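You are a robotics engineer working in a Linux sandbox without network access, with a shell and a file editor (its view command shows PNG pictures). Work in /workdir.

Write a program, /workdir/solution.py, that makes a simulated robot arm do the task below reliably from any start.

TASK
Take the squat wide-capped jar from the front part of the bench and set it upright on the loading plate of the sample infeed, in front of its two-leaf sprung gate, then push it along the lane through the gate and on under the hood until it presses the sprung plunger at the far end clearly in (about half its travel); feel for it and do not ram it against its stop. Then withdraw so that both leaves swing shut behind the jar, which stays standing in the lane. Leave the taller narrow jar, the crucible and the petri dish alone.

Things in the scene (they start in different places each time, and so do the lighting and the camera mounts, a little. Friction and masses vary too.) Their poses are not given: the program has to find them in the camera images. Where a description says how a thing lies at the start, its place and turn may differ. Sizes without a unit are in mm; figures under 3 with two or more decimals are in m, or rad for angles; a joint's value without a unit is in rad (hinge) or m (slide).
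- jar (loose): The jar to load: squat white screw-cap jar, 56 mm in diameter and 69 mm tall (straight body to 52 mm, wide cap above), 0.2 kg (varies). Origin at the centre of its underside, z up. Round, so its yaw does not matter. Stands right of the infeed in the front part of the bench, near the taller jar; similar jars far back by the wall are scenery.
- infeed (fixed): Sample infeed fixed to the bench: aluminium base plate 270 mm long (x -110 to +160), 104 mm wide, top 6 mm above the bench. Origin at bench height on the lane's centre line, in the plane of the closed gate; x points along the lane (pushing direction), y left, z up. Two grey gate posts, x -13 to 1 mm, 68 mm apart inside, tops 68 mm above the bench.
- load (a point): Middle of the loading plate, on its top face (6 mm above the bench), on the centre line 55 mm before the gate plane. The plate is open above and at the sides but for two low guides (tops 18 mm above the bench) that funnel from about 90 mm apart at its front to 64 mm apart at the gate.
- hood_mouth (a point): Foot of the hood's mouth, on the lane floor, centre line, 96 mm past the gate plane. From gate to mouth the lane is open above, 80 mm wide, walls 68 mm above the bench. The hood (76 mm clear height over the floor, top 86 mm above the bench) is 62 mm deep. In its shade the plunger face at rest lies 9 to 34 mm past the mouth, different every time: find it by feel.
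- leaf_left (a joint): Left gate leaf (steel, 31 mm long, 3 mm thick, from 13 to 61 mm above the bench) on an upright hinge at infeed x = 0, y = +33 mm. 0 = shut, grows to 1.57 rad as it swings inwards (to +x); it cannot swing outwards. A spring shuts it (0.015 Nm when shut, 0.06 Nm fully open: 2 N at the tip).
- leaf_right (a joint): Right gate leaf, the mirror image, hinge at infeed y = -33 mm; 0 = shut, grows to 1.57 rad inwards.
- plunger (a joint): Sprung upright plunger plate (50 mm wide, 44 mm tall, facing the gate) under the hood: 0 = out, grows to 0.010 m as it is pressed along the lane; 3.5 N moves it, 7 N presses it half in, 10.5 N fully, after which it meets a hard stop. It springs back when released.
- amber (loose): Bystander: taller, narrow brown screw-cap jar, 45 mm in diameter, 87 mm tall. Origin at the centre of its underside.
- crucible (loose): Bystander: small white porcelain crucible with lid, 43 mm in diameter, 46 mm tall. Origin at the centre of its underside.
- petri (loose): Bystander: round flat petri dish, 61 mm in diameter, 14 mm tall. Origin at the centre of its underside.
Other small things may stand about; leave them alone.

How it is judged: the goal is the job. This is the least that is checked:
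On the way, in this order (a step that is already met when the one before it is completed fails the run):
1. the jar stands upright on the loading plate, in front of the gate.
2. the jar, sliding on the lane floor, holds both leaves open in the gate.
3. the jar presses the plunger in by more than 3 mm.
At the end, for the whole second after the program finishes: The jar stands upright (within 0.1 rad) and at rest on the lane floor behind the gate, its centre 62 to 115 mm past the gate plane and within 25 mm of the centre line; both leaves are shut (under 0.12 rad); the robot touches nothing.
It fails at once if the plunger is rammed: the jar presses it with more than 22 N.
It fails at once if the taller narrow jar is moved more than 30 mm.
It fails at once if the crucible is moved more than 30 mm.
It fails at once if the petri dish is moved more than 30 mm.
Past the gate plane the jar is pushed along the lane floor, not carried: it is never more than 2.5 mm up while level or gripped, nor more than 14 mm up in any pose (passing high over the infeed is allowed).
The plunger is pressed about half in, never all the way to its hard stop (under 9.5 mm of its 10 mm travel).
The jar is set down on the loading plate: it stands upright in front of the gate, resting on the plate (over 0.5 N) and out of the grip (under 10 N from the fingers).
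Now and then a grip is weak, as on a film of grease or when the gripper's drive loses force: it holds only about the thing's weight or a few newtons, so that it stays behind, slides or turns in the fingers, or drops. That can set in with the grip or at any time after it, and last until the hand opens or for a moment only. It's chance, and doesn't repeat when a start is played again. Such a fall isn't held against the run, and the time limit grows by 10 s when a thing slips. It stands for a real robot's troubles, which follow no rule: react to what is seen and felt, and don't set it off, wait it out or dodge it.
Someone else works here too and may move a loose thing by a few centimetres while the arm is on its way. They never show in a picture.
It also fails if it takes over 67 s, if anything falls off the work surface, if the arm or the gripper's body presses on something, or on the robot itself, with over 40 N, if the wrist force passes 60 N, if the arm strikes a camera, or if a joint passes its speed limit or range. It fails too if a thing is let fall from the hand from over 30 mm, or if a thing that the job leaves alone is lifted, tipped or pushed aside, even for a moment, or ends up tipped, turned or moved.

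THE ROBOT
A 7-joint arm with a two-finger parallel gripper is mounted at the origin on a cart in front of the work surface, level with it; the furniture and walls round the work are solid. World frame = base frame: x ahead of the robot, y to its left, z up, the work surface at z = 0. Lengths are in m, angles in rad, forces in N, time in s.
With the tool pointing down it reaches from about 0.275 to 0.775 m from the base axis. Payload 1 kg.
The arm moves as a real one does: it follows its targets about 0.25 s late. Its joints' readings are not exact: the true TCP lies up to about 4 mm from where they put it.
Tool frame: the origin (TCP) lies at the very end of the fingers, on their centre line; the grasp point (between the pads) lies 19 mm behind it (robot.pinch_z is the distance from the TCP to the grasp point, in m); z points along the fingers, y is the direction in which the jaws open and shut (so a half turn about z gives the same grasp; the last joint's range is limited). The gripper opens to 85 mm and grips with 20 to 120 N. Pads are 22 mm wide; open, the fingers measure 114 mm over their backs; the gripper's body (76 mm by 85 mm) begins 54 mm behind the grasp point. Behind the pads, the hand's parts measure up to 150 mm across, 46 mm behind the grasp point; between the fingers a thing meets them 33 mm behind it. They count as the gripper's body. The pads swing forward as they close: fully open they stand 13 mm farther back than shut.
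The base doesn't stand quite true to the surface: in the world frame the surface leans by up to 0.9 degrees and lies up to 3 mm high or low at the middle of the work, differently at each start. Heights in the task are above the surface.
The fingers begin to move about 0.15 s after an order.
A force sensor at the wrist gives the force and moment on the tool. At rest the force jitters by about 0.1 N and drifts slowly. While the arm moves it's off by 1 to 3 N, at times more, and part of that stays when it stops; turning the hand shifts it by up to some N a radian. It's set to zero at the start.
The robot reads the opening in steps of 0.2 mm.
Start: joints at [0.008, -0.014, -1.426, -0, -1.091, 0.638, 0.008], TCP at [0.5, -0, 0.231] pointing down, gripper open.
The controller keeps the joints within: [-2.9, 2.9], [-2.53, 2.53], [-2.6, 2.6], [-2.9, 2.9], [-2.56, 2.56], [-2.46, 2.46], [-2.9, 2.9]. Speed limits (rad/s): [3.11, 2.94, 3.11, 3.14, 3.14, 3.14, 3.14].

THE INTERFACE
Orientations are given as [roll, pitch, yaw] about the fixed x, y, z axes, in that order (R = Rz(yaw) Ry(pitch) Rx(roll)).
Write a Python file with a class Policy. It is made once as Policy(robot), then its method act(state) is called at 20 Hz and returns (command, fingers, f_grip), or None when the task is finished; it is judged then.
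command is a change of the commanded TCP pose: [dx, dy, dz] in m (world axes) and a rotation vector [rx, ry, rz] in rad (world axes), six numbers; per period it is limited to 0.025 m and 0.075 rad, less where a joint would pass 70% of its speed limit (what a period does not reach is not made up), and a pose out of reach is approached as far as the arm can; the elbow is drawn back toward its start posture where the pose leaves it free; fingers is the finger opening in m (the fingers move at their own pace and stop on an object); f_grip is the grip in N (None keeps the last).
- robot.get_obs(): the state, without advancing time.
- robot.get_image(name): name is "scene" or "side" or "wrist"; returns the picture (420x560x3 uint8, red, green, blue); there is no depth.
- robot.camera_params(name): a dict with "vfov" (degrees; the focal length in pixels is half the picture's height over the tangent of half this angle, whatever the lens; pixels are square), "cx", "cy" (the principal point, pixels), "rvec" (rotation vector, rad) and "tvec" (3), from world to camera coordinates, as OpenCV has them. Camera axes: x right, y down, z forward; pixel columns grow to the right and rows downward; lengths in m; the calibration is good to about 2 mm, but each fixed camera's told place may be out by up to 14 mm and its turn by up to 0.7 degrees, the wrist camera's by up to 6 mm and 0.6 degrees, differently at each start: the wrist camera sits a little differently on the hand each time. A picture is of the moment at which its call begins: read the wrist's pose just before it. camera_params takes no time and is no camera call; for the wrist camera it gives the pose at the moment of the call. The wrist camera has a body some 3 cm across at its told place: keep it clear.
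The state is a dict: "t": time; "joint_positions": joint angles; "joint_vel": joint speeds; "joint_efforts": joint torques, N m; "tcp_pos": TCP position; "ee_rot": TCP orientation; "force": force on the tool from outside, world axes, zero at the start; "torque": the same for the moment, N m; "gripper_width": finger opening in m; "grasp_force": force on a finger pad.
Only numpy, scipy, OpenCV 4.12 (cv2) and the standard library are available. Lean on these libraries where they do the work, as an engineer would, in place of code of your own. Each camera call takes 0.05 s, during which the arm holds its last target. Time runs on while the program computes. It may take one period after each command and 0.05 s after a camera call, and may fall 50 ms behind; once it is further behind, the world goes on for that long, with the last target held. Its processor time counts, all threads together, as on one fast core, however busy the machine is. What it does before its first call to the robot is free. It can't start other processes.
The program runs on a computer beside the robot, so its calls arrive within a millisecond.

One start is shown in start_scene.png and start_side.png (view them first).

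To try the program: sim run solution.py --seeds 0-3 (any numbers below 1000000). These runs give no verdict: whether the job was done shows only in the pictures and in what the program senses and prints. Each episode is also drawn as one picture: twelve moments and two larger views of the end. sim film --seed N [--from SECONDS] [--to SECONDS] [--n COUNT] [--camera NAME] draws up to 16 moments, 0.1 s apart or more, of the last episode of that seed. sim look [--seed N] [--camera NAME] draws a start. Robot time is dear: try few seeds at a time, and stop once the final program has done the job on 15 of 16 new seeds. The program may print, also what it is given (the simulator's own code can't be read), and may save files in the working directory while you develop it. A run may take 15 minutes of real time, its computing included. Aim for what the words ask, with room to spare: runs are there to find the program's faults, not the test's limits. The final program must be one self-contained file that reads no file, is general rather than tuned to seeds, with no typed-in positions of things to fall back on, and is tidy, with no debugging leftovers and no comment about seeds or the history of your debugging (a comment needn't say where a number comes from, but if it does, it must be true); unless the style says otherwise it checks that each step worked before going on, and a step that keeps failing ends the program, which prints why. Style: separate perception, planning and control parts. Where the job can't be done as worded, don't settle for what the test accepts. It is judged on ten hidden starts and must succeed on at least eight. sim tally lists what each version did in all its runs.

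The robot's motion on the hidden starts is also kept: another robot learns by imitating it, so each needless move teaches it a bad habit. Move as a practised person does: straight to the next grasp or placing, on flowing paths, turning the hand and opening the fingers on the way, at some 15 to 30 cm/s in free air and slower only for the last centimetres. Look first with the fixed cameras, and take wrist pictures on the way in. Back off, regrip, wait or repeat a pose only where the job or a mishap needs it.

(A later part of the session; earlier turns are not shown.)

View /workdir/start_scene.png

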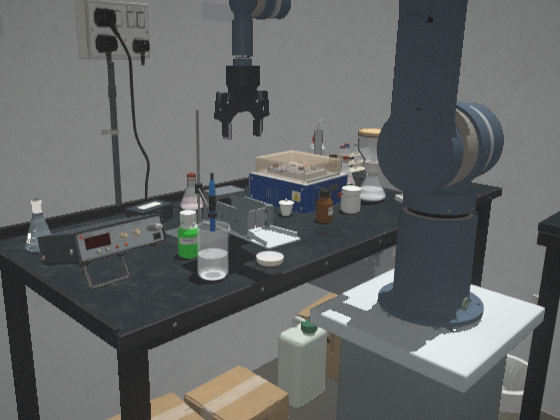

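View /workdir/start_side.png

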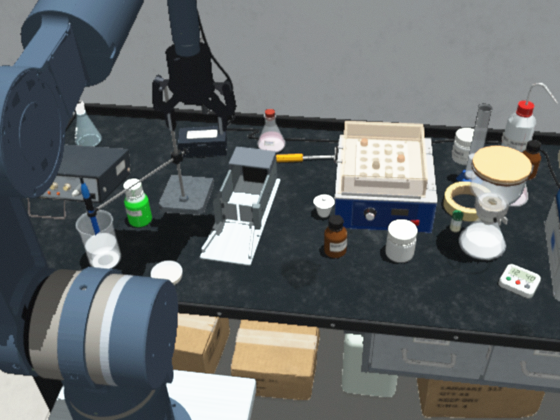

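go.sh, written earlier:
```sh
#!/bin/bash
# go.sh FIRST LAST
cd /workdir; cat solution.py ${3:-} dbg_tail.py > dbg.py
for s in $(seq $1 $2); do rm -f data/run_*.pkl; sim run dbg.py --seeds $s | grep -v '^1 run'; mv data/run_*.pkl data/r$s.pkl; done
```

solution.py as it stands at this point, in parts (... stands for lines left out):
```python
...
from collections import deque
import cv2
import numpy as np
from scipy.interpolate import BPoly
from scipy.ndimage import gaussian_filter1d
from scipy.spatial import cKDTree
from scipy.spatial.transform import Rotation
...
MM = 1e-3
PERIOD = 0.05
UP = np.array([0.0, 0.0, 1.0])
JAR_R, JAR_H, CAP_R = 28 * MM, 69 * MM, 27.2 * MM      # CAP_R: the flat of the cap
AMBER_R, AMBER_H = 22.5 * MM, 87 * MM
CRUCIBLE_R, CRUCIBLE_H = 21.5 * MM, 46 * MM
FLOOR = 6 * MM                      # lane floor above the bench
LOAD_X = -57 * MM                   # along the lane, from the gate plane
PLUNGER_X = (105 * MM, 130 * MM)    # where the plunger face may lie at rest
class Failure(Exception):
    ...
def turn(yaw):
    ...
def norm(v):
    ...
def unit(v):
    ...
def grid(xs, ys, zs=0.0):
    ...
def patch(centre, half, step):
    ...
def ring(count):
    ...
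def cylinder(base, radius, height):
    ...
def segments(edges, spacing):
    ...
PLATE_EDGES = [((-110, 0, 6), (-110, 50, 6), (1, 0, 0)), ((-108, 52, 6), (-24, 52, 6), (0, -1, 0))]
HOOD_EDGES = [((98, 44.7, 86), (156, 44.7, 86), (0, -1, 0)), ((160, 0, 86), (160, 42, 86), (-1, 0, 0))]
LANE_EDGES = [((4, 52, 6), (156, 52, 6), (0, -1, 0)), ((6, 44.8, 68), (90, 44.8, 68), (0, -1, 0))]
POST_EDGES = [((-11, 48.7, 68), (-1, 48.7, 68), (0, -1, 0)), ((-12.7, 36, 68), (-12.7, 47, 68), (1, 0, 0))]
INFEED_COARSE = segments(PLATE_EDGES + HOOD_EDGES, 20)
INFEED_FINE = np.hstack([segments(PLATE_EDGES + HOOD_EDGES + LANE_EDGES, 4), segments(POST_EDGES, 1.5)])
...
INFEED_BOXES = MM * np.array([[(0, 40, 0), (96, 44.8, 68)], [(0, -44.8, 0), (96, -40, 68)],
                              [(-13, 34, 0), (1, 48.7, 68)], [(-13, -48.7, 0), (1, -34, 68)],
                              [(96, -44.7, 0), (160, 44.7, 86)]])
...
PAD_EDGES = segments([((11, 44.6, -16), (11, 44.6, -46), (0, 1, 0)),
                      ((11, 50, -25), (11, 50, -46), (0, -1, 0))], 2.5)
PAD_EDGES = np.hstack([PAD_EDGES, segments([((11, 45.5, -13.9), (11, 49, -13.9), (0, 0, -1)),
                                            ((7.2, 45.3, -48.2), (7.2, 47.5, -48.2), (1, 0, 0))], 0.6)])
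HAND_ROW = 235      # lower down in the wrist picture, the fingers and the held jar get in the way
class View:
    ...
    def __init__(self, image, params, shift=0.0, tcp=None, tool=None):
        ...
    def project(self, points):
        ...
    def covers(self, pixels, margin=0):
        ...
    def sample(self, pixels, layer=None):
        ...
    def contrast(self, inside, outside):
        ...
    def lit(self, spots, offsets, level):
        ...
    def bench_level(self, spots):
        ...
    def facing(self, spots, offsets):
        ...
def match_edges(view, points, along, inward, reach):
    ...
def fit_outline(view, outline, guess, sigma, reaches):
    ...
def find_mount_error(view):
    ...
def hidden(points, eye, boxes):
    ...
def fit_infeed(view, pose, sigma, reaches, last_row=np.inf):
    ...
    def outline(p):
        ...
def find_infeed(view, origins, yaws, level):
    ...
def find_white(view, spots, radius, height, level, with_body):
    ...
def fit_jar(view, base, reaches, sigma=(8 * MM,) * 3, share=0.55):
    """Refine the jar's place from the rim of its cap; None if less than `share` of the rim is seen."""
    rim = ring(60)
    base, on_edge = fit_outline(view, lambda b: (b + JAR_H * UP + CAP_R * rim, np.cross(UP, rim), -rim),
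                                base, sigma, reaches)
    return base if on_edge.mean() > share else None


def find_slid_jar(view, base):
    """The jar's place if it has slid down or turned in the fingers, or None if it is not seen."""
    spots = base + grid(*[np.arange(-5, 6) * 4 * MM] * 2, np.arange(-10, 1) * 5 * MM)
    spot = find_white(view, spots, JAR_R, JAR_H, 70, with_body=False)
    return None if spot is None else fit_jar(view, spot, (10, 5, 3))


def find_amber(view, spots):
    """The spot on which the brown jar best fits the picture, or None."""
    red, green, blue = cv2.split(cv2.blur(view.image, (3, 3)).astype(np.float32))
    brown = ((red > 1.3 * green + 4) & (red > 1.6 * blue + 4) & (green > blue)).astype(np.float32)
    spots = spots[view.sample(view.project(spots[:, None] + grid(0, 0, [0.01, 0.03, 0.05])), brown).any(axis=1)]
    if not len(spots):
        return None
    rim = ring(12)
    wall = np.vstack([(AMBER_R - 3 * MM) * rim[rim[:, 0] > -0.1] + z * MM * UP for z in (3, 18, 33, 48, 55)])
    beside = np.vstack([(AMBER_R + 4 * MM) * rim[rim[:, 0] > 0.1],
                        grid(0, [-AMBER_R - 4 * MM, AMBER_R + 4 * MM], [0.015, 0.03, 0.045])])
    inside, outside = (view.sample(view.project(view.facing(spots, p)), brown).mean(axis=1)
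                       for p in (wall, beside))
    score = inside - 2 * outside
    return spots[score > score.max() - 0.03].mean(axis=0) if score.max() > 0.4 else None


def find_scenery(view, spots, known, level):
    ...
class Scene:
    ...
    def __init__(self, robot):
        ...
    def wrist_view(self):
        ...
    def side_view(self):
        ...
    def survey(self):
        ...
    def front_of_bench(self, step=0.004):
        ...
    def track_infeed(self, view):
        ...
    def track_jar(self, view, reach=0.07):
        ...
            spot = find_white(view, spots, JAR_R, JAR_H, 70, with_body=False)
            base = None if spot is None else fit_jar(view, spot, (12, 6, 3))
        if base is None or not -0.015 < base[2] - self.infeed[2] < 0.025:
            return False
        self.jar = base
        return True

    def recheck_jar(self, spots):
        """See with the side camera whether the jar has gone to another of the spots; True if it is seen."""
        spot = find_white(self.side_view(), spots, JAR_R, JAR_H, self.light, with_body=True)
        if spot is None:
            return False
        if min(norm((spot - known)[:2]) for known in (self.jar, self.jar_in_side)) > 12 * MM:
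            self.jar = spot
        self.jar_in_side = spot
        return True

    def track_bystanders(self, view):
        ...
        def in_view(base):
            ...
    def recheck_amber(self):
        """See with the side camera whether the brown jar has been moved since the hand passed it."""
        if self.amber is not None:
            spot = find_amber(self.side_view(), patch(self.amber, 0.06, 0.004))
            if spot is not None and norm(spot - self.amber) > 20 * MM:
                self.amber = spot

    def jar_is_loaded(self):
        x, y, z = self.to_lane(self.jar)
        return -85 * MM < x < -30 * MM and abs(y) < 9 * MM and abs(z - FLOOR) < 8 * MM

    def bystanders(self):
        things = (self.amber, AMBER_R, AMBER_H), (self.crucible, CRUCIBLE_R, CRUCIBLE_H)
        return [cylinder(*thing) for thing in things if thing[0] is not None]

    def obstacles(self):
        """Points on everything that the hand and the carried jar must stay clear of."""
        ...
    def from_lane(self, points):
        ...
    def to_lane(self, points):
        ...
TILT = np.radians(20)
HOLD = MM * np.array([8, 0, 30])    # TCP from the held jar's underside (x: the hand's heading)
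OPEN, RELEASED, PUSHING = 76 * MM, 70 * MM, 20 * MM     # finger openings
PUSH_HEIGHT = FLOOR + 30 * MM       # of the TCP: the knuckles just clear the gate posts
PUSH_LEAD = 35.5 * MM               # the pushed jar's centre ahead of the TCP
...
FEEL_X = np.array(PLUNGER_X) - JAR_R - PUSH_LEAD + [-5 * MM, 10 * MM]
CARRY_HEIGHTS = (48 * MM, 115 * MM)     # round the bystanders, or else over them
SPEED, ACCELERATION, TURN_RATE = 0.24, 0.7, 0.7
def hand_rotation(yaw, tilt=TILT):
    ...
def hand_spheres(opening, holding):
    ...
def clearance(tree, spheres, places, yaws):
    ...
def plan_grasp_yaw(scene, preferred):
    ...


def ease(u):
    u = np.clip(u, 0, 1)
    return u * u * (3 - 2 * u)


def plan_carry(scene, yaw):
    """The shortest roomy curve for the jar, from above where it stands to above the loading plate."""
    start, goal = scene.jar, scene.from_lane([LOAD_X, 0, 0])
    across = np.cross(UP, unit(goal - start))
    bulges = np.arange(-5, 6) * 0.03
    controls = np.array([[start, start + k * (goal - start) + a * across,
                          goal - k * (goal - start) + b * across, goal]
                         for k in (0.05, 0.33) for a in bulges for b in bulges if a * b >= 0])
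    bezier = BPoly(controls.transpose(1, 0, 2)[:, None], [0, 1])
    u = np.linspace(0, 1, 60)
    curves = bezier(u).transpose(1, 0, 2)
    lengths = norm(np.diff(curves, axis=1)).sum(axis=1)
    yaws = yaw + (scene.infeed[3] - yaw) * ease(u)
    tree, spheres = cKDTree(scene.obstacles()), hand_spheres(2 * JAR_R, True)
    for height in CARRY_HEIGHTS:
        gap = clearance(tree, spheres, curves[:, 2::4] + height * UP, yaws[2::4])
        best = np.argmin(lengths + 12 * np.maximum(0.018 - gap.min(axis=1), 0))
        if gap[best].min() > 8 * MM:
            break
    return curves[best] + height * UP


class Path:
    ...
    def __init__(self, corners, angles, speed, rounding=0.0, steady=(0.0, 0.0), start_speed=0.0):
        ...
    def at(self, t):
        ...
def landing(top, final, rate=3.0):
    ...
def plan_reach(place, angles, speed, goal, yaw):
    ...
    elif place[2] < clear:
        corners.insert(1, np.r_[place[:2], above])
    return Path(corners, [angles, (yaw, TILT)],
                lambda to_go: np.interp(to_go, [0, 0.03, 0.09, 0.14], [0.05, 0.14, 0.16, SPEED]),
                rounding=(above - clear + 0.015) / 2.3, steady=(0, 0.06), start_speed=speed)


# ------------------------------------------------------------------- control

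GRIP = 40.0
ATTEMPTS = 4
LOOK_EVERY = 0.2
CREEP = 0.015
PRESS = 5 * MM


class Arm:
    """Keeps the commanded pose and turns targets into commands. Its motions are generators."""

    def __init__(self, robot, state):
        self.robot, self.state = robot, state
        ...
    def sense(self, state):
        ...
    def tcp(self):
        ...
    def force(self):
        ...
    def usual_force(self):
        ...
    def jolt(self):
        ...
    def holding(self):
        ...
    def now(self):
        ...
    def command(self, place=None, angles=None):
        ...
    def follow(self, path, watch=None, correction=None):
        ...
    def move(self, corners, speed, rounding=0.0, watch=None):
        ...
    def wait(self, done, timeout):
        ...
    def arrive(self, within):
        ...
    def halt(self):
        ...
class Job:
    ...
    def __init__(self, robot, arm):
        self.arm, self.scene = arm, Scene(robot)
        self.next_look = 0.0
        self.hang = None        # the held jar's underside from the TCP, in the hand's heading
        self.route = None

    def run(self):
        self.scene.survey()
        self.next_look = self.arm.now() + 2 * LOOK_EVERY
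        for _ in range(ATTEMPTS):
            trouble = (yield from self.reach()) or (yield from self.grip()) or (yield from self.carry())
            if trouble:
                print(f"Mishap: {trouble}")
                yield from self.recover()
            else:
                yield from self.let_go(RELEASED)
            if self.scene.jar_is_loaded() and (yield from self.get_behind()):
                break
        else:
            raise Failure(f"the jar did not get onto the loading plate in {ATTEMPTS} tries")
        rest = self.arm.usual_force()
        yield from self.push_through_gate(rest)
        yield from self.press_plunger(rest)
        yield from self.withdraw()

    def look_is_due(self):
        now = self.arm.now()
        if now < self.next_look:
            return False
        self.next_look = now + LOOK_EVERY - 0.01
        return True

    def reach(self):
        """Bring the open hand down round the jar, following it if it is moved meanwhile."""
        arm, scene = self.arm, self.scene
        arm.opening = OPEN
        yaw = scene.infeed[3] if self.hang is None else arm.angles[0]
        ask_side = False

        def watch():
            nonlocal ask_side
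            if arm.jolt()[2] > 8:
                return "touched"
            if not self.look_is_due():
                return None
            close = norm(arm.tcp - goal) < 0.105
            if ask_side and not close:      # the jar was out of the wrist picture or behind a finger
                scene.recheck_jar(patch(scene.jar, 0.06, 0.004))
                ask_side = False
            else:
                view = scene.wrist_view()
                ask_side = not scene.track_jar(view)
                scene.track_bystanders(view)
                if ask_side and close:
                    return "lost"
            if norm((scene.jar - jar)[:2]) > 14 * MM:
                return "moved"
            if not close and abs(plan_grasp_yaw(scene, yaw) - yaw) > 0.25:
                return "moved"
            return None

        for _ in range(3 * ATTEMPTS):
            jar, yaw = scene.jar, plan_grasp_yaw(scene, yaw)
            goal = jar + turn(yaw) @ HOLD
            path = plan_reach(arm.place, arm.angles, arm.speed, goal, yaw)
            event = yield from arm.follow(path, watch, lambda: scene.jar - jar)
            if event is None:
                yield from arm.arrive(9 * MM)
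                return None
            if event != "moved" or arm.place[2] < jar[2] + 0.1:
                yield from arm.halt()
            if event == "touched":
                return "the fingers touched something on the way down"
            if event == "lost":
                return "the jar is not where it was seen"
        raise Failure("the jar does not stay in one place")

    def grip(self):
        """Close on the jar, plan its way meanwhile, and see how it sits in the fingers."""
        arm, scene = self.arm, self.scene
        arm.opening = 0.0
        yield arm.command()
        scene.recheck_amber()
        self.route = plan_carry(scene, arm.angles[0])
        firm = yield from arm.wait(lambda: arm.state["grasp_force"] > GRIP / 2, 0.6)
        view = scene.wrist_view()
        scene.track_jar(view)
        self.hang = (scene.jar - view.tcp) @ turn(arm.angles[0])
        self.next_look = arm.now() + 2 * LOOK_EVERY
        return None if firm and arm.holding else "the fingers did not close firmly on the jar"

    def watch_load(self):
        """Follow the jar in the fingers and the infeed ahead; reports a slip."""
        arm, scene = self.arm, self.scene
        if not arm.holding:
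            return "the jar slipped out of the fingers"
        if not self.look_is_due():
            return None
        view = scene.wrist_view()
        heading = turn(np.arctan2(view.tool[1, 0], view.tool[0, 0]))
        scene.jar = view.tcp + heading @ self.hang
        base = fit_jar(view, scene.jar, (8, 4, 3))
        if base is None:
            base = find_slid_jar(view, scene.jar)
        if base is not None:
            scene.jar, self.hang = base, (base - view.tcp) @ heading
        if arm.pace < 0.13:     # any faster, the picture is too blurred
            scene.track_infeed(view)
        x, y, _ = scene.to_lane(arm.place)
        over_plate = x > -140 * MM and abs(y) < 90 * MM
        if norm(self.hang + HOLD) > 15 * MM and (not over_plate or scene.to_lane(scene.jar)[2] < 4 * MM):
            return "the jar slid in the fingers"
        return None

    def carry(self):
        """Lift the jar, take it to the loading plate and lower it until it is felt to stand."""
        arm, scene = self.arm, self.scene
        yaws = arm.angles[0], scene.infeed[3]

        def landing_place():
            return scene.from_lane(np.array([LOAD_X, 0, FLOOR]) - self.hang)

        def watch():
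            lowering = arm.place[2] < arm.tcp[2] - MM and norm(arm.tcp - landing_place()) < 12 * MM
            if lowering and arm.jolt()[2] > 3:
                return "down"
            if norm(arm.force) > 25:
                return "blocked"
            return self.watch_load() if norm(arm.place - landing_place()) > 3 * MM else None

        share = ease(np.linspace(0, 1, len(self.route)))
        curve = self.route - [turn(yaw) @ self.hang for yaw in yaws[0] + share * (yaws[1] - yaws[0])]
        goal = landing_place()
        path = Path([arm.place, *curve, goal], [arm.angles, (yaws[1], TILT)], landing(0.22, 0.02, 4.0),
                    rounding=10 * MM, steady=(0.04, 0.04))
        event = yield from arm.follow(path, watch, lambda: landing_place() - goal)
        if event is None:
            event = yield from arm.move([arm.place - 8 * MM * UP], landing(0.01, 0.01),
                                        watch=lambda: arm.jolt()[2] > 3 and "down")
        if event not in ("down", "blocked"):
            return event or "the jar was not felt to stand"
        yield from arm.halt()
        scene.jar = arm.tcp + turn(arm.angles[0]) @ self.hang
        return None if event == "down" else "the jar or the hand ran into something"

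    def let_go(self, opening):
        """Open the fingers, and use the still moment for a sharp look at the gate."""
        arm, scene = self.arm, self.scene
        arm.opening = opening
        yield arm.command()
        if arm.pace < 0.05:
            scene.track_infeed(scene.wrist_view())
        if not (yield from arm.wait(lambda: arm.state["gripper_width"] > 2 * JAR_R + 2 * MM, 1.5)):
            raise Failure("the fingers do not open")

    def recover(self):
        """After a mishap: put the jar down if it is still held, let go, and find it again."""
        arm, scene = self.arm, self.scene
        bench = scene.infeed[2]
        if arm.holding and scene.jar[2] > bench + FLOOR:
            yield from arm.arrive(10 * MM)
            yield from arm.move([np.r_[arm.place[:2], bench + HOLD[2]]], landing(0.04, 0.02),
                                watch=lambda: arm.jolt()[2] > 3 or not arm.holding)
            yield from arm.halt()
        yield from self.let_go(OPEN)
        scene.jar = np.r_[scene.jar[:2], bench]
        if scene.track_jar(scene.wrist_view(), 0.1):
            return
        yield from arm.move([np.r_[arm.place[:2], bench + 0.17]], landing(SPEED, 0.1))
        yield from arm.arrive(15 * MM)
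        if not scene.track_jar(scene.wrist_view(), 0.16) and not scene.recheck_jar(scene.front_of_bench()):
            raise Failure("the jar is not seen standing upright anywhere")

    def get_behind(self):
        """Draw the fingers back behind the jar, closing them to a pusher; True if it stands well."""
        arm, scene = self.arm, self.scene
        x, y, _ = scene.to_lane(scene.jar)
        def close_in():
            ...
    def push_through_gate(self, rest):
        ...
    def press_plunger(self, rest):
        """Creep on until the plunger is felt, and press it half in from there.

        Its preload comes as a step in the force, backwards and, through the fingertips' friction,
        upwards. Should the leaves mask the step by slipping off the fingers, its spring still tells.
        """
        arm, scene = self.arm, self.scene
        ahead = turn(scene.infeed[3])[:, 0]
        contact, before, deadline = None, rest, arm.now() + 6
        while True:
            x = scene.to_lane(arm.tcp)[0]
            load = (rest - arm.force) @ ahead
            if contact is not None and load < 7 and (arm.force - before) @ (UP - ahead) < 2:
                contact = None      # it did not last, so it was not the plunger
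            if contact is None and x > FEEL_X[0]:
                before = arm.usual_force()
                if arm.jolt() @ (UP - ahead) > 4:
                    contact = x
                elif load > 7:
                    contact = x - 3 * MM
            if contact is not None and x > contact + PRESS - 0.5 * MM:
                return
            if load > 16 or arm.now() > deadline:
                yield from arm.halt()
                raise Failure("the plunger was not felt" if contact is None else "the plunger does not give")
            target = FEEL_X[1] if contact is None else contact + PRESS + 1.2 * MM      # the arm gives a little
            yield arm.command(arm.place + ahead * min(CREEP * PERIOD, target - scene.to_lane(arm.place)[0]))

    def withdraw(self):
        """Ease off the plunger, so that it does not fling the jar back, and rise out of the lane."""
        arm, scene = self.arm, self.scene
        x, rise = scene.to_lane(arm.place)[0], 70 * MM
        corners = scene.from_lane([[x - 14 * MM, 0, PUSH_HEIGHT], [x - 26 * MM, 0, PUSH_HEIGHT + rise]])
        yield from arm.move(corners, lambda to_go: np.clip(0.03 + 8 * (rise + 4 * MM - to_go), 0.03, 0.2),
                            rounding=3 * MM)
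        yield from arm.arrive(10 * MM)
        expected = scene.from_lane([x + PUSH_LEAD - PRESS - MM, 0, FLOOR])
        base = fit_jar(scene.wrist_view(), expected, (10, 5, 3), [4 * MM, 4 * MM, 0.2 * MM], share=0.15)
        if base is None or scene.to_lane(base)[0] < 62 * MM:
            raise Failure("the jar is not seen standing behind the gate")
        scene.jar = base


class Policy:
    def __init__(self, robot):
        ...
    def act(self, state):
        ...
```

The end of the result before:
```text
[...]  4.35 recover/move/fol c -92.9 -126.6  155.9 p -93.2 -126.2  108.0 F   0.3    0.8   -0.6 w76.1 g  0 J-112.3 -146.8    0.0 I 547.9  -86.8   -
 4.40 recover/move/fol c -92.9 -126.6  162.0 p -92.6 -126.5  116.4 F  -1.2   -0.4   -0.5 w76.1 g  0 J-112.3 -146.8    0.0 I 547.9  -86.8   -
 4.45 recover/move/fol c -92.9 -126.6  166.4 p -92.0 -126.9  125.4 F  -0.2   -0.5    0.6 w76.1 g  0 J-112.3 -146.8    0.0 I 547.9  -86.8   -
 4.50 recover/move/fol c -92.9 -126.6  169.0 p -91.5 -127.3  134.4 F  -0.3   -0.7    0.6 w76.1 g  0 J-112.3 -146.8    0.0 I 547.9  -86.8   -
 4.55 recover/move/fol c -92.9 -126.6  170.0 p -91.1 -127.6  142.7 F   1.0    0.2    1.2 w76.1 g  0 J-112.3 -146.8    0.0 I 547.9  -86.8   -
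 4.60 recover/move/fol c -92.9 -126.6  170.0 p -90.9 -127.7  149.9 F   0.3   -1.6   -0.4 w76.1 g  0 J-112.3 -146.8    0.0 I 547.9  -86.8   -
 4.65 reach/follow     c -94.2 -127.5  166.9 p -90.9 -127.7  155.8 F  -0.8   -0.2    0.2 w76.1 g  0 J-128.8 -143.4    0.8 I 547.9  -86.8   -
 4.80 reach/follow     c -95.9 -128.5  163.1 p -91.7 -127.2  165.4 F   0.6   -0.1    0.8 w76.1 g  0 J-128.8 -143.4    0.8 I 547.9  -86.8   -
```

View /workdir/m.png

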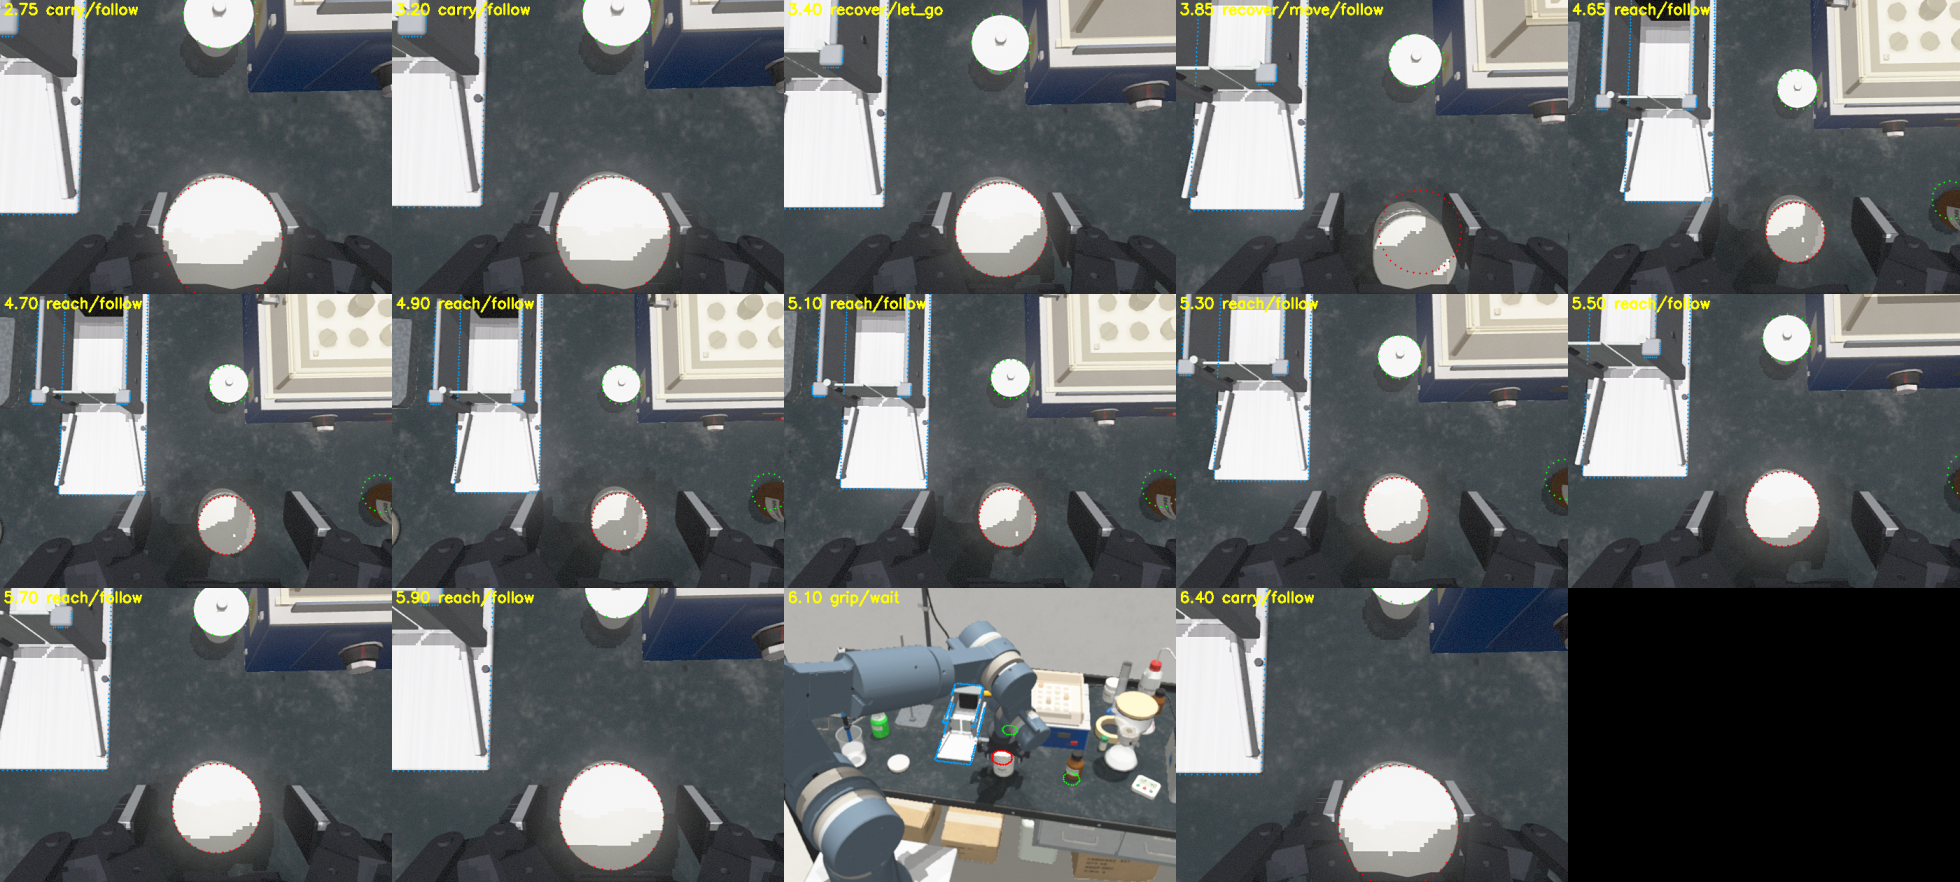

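```bash
cd /workdir; python3 - <<'E'
s=open('solution.py').read()
def rep(a,b):
    global s
    assert s.count(a)==1,(s.count(a),a); s=s.replace(a,b)
def between(a,b,new):
    global s
    i=s.index(a); j=s.index(b,i); s=s[:i]+new+s[j:]
between('    def look_is_due','    def reach(self)','''    def look_is_due(self, every=LOOK_EVERY):
        now = self.arm.now()
        if now < self.last_look + every - 0.01:
            return False
        self.last_look = now
        return True

''')
rep("        self.next_look = 0.0\n","        self.last_look = 0.0\n")
rep("        self.next_look = self.arm.now() + 2 * LOOK_EVERY\n","        self.last_look = self.arm.now() + LOOK_EVERY\n")
rep("        self.next_look = arm.now() + 2 * LOOK_EVERY\n","        self.last_look = arm.now() + LOOK_EVERY\n")
between('    def watch_load','    def let_go','''    def carry(self):
        """Lift the jar, take it to the loading plate and lower it until it is felt to stand."""
        arm, scene = self.arm, self.scene
        start, ground, first_hang = arm.tcp, scene.jar[2], self.hang

        def landing_place():
            return scene.from_lane(np.array([LOAD_X, 0, FLOOR]) - self.hang)

        def touchdown():
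            lowering = arm.place[2] < arm.tcp[2] - MM and norm(arm.tcp - landing_place()) < 12 * MM
            return "down" if lowering and arm.jolt()[2] > 3 else None

        def watch():
            if not arm.holding:
                return "dropped"
            if norm(arm.force) > 25:
                return "blocked"
            if arm.state["grasp_force"] < GRIP / 2 and norm(arm.place - start) < 25 * MM:
                return "left behind"
            lifting = 4 * MM < norm(arm.tcp - start) < 25 * MM
            if norm(arm.place - landing_place()) > 3 * MM and self.look_is_due(0.1 if lifting else LOOK_EVERY):
                self.look_at_load()
                slid = norm(self.hang - first_hang)
                if slid > 6 * MM and scene.jar[2] < ground + 5 * MM and not scene.over_plate(scene.jar):
                    return "left behind"
                if slid > 15 * MM and not scene.over_plate(arm.place):
                    return "sliding"
            return touchdown()

        goal = landing_place()
        path = plan_carry(arm.place, arm.angles, self.route, self.hang, goal, scene.infeed[3])
        event = yield from arm.follow(path, watch, lambda: landing_place() - goal)
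        if event is None:
            event = yield from arm.move([arm.place - 8 * MM * UP], landing(0.01, 0.01), watch=touchdown)
        if event == "left behind":
            arm.opening = OPEN      # before the pads ride off the cap, which could knock the jar over
        if event in ("down", "blocked", "left behind"):
            yield from arm.halt()
        if event == "down":
            scene.jar = arm.tcp + turn(arm.angles[0]) @ self.hang
            return None
        return {"dropped": "the jar slipped out of the fingers",
                "blocked": "the jar or the hand ran into something",
                "left behind": "the grip is too weak to lift the jar",
                "sliding": "the jar is sliding in the fingers",
                None: "the jar was not felt to stand"}[event]

    def look_at_load(self):
        """See how the jar sits in the fingers, and where the gate is."""
        scene = self.scene
        view = scene.wrist_view()
        heading = turn(np.arctan2(view.tool[1, 0], view.tool[0, 0]))
        scene.track_held_jar(view, view.tcp + heading @ self.hang)
        self.hang = (scene.jar - view.tcp) @ heading
        if self.arm.pace < 0.13:        # any faster, the infeed is too blurred
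            scene.track_infeed(view)

''')
between('def find_slid_jar','def find_amber','')
rep('''    def recheck_jar(self''','''    def track_held_jar(self, view, expected):
        """Look for the jar in the fingers, also lower down in case it has slid."""
        base = fit_jar(view, expected, (8, 4, 3))
        if base is None:
            span = np.arange(-5, 6) * 4 * MM
            spots = expected + grid(span, span, np.arange(-10, 1) * 5 * MM)
            spot = find_white(view, spots, JAR_R, JAR_H, 70, with_body=False)
            base = None if spot is None else fit_jar(view, spot, (10, 5, 3))
        self.jar = expected if base is None else base

    def recheck_jar(self''')
rep('''    def jar_is_loaded(self):''','''    def over_plate(self, place):
        """Whether a jar below this place would touch the infeed's plate."""
        x, y, _ = self.to_lane(place)
        return x > -140 * MM and abs(y) < 85 * MM

    def jar_is_loaded(self):''')
rep("def plan_carry(scene, yaw):","def plan_route(scene, yaw):")
rep("plan_carry(scene, arm.angles[0])","plan_route(scene, arm.angles[0])")
rep('''# ------------------------------------------------------------------- control''','''def plan_carry(place, angles, route, hang, goal, yaw):
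    """The hand's path that lifts the jar gently, takes it along its route and lowers it to the goal."""
    yaws = angles[0] + (yaw - angles[0]) * ease(np.linspace(0, 1, len(route)))
    curve = route - [turn(heading) @ hang for heading in yaws]

    def speed(to_go):
        lift = np.interp(to_go[0] - to_go, [0.03, 0.05], [0.1, SPEED])
        return np.minimum(lift, landing(0.22, 0.02, 4.0)(to_go))

    return Path([place, *curve, goal], [angles, (yaw, TILT)], speed, rounding=10 * MM, steady=(0.04, 0.04))


# ------------------------------------------------------------------- control''')
rep("bench + 0.17]","bench + 0.15]")
rep('''        yield from self.push_through_gate(rest)
        yield from self.press_plunger(rest)
        yield from self.withdraw()
''','''        yield from self.push_through_gate(rest)
        trouble = yield from self.press_plunger(rest)
        expected = yield from self.withdraw()
        if trouble:
            raise Failure(trouble)
        if not self.scene.jar_is_in_lane(expected):
            raise Failure("the jar is not seen standing behind the gate")
''')
between('''            if contact is not None and x > contact''','    def withdraw','''            if contact is not None and x > contact + PRESS - RUN_ON:
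                return None
            if load > 16 or arm.now() > deadline:
                yield from arm.halt()
                return "the plunger was not felt" if contact is None else "the plunger does not give"
            target = FEEL_X[1] if contact is None else contact + PRESS + GIVE
            yield arm.command(arm.place + ahead * min(CREEP * PERIOD, target - scene.to_lane(arm.place)[0]))

''')
rep("PRESS = 5 * MM\n","""PRESS = 5.2 * MM
GIVE = 2.4 * MM         # the most by which the arm falls short of its target when pressing
RUN_ON = 1.4 * MM       # how far the arm creeps on after it is told to turn back
""")
between('''        expected = scene.from_lane([x + PUSH_LEAD''','class Policy','''        return scene.from_lane([x + PUSH_LEAD - PRESS - GIVE, 0, FLOOR])


''')
rep('''and rise out of the lane."""''','''and rise out of the lane.

        Returns where the jar should now stand.
        """''')
rep('''    def bystanders(self):''','''    def jar_is_in_lane(self, expected):
        """Whether the cap shows beside the hood at its upright height, beyond the leaves' sweep."""
        base = fit_jar(self.wrist_view(), expected, (10, 5, 3), [4 * MM, 4 * MM, 0.2 * MM], share=0.15)
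        if base is not None:
            self.jar = base
        return base is not None and self.to_lane(base)[0] > 62 * MM

    def bystanders(self):''')
open('solution.py','w').write(s)
E
cat > extra_stay.py <<'E'

# test only: the first grip leaves the fingers just off the jar while reporting a normal grip
_cmd=Arm.command; _sense=Arm.sense; _n=[0,False]
def _command(self,*a):
    c,w,f=_cmd(self,*a)
    if w==0 and not _n[1]: _n[0]+=1
    _n[1]=w==0
    return c,(0.057 if w==0 and _n[0]==1 else w),f
def _s(self,st):
    if _n[0]==1 and _n[1] and st['gripper_width']<.058: st=dict(st,grasp_force=42.)
    _sense(self,st)
Arm.command=_command; Arm.sense=_s
E
cat > extra_drop.py <<'E'

# test only: the fingers part for a moment in mid carry, from a low carrying height
CARRY_HEIGHTS=(0.024,0.115)
_cmd=Arm.command; _n=[0]
def _command(self,*a):
    c,w,f=_cmd(self,*a)
    if w==0 and self.pace>.19: _n[0]+=1
    return c,(0.060 if w==0 and 1<=_n[0]<5 else w),f
Arm.command=_command
E
./go.sh 17 17; ./go.sh 20 20 extra_stay.py; ./go.sh 21 21 extra_drop.py; python3 show.py summ 17 20 21; python3 show.py table 20 2.8 5 | cut -c1-140;  python3 show.py motion 17 20 21
```

View /workdir/m2.png

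```text
seed 17: ran (13.25 s)
  peaks (forces smoothed over 0.04 s; joint_speed as a share of its limit): {'wrist_N': 11.47, 'joint_speed': 0.35}
seed 17 drawn, picture: /workdir/pics/film_48_17.png
seed 20: ran (13.95 s)
  peaks (forces smoothed over 0.04 s; joint_speed as a share of its limit): {'wrist_N': 9.97, 'joint_speed': 0.23}; upsets: ['jar was moved 26 mm at 1.0 s']
  printed:
    Mishap: the grip is too weak to lift the jar
seed 20 drawn, picture: /workdir/pics/film_49_20.png
seed 21: ran (7.7 s)
  peaks (forces smoothed over 0.04 s; joint_speed as a share of its limit): {'wrist_N': 13.32, 'joint_speed': 0.24}
  printed:
    Mishap: the jar was not felt to stand
    Stopped: the jar is not seen standing upright anywhere
seed 21 drawn, picture: /workdir/pics/film_50_21.png
seed 17 reach@0.00 grip@2.85 carry@3.20 let_go@6.55 get_behind@6.75 push_through_gate@7.55 press_plunger@9.45 withdraw@10.75 @11.90
   side err [4.9 2.2 4.7] amber [ 3.  -1.5] infeed drift [-0.6 -0.   0.4  1.1] yaw 0.25 hang [ -8.7  -0.1 -32.4] cpu 0.053
   down: dz -0.9 Fz 7.0 placed [-55.9  -3.5   4.2] contact x 47.4 depth 5.0 F [-8.8  1.1  5.4] end jar [82.6 -1.1  5.9]
seed 20 reach@0.00 grip@2.60 carry@2.90 recover@3.60 reach@3.75 grip@4.25 carry@4.60 let_go@7.45 get_behind@7.65 push_through_gate@8.45 press_plunger@10.35 withdraw@11.45 @12.60
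   jar jump 1.1 [-0.0221  0.0136 -0.0028] tcp-jar [0.056 0.161 0.197]
   jar jump 1.5 [0.012 0.004 0.   ] tcp-jar [0.045 0.07  0.17 ]
   side err [ 29.6 -12.   -1.9] amber [7.5 1.5] infeed drift [ 0.5 -0.8  1.1  3.2] yaw -0.13 hang [ -8.8   0.1 -32.7] cpu 0.044
   down: dz -1.1 Fz 9.7 placed [-55.5   0.6   4.4] contact x 45.7 depth 5.5 F [-8.1  1.1  5.3] end jar [80.1  2.2  6. ]
seed 21 reach@0.00 grip@2.20 carry@2.55 recover@5.10 @6.30
   side err [ 3.5  2.  -3.2] amber [0. 0.] infeed drift [ 0.6  1.4  2.  -5.1] yaw -0.09 hang [ -8.9   0.  -32.4] cpu 0.046
 2.80 grip/wait        c -57.6 -198.7   31.9 p -57.1 -198.7   34.6 F  -0.1    0.5    0.2 w70.3 g  0 J -65.6 -198.7    1.9 I 481.4  -87.6   -
 2.85 grip/wait        c -57.6 -198.7   31.9 p -57.0 -198.8   34.2 F  -0.0    0.3    0.4 w63.2 g  0 J -65.6 -198.7    1.9 I 481.4  -87.6   -
 2.90 carry/follow     c -57.6 -198.7   32.9 p -57.0 -198.9   33.9 F   0.1    0.3    0.1 w57.5 g  0 J -65.6 -198.7    1.9 I 481.4  -87.6   -
 3.00 carry/follow     c -57.6 -198.7   35.4 p -57.0 -198.9   33.4 F   0.2   -0.1    0.3 w56.9 g  0 J -65.6 -198.7    1.9 I 481.4  -87.6   -
 3.05 carry/follow     c -57.5 -198.7   39.8 p -57.1 -198.8   33.3 F   0.2   -0.0    0.2 w56.9 g  0 J -65.6 -198.7    1.9 I 481.4  -87.6   -
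 3.10 carry/follow     c -57.5 -198.7   44.8 p -57.1 -198.8   33.3 F  -0.0    0.2    0.4 w56.9 g  0 J -65.6 -198.7    1.9 I 481.4  -87.6   -
 3.15 carry/follow     c -57.4 -198.8   49.8 p -57.1 -198.8   33.3 F   0.1    0.1    0.3 w56.9 g  0 J -65.6 -198.7    1.9 I 481.4  -87.6   -
 3.20 carry/follow     c -57.3 -198.8   54.8 p -57.1 -198.8   33.3 F   0.2   -0.2    0.1 w56.9 g  0 J -65.6 -198.7    1.9 I 481.4  -87.6   -
 3.25 carry/follow     c -57.3 -198.7   59.8 p -57.8 -198.0   33.5 F   0.3   -0.4   -0.0 w56.9 g  0 J -65.6 -198.7    1.9 I 481.4  -87.6   -
 3.30 carry/follow     c -57.2 -198.6   65.1 p -59.2 -196.3   34.9 F   0.3    0.0   -0.8 w56.9 g  0 J -65.6 -198.7    1.9 I 481.4  -87.6   -
 3.35 carry/follow     c -58.1 -196.0   79.2 p -59.4 -195.4   38.4 F  -0.2    1.0   -0.6 w56.9 g  0 J -66.3 -195.6    1.8 I 481.4  -87.6   -
 3.45 carry/halt       c -57.9 -197.1   54.7 p -57.9 -197.4   49.6 F   0.2   -0.3   -0.4 w56.9 g  0 J -66.1 -196.3    1.9 I 481.4  -87.6   -
 3.55 carry/halt       c -57.9 -197.4   49.6 p -57.3 -198.7   61.2 F  -0.5    0.2   -0.1 w56.9 g  0 J -66.1 -196.3    1.9 I 481.4  -87.6   -
 3.60 recover/let_go   c -57.9 -197.4   49.6 p -56.5 -199.4   65.8 F   0.6    0.7    1.0 w56.9 g  0 J -66.1 -196.3    1.9 I 481.4  -87.6   -
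 3.65 recover/let_go/w c -57.9 -197.4   49.6 p -55.9 -199.7   67.1 F  -0.1    0.4   -0.1 w56.9 g  0 J -66.1 -196.3    1.9 I 481.4  -87.6   -
 3.75 reach/follow     c -57.8 -197.3   46.2 p -55.7 -199.7   65.3 F   0.4   -0.0    0.8 w69.8 g  0 J -65.9 -197.2    1.9 I 481.4  -87.6   -
 3.90 reach/follow     c -57.8 -197.3   42.2 p -57.5 -198.7   56.1 F  -0.2    0.1   -0.5 w76.1 g  0 J -65.9 -197.2    1.9 I 481.4  -87.6   -
 3.95 reach/follow     c -57.9 -197.2   38.5 p -58.1 -198.3   53.7 F   0.6   -0.2    0.1 w76.1 g  0 J -65.9 -197.2    1.9 I 481.4  -87.6   -
 4.00 reach/follow     c -57.9 -197.2   32.8 p -58.2 -198.4   51.8 F   0.3    0.3    0.2 w76.1 g  0 J -65.8 -197.2    1.9 I 481.4  -87.6   -
 4.10 reach/follow     c -57.9 -197.2   31.9 p -57.6 -198.3   47.5 F   0.2   -0.0   -0.2 w76.1 g  0 J -65.8 -197.2    1.9 I 481.4  -87.6   -
 4.15 reach/arrive/wai c -57.9 -197.2   31.9 p -57.6 -198.0   44.9 F   0.3   -0.6   -0.3 w76.1 g  0 J -65.8 -197.2    1.9 I 481.4  -87.6   -
 4.20 reach/arrive/wai c -57.9 -197.2   31.9 p -57.6 -197.8   42.2 F   0.5   -0.5    0.3 w76.1 g  0 J -65.8 -197.2    1.9 I 481.4  -87.6   -
 4.25 grip             c -57.9 -197.2   31.9 p -57.8 -197.5   39.5 F   0.4   -0.2   -0.0 w76.1 g  0 J -65.8 -197.2    1.9 I 481.4  -87.6   -
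 4.30 grip/wait        c -57.9 -197.2   31.9 p -58.0 -197.1   37.1 F   0.0    0.3   -0.6 w76.1 g  0 J -65.8 -197.2    1.9 I 481.4  -87.6   -
 4.40 grip/wait        c -57.9 -197.2   31.9 p -58.1 -196.9   34.4 F   0.3    0.1    0.0 w76.1 g  0 J -65.8 -197.2    1.9 I 481.4  -87.6   -
 4.45 grip/wait        c -57.9 -197.2   31.9 p -57.9 -197.0   33.9 F   0.2    0.1   -0.2 w70.3 g  0 J -65.8 -197.2    1.9 I 481.4  -87.6   -
 4.50 grip/wait        c -57.9 -197.2   31.9 p -57.7 -197.1   33.6 F   0.3    0.1    0.1 w63.2 g  0 J -65.8 -197.2    1.9 I 481.4  -87.6   -
 4.55 grip/wait        c -57.9 -197.2   31.9 p -57.5 -197.3   33.4 F  -1.3   -1.3    2.2 w55.8 g  2 J -65.8 -197.2    1.9 I 481.4  -87.6   -
 4.60 carry/follow     c -57.8 -197.2   32.8 p -56.8 -197.5   33.7 F   0.5    0.2    6.3 w54.2 g 42 J -65.8 -197.2    1.9 I 481.4  -87.6   -
 4.70 carry/follow     c -57.8 -197.2   35.4 p -56.8 -197.5   33.7 F  -1.3    0.6    7.3 w54.2 g 42 J -65.8 -197.2    1.9 I 481.4  -87.6   -
 4.75 carry/follow     c -57.7 -197.3   39.7 p -56.8 -197.5   33.7 F  -1.4    0.6    7.2 w54.2 g 42 J -65.8 -197.2    1.9 I 481.4  -87.6   -
 4.80 carry/follow     c -57.6 -197.3   44.7 p -56.8 -197.5   33.7 F  -1.3    0.9    7.3 w54.2 g 42 J -65.8 -197.2    1.9 I 481.4  -87.6   -
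 4.85 carry/follow     c -57.5 -197.3   49.7 p -56.8 -197.5   33.7 F  -1.4    0.6    7.2 w54.2 g 42 J -65.8 -197.2    1.9 I 481.4  -87.6   -
 4.90 carry/follow     c -57.4 -197.3   54.7 p -56.8 -197.5   33.7 F  -1.3    0.5    6.7 w54.2 g 42 J -65.8 -197.2    1.9 I 481.4  -87.6   -
 4.95 carry/follow     c -57.3 -197.3   59.7 p -57.2 -197.1   33.9 F   0.4   -0.4   -2.0 w54.2 g 42 J -65.8 -197.2    1.9 I 481.4  -87.6   -
 5.00 carry/follow     c -57.2 -197.2   65.0 p -59.0 -195.0   34.6 F  -0.5    0.3   -2.6 w54.2 g 42 J -65.8 -197.2    1.9 I 481.4  -87.6   -
```

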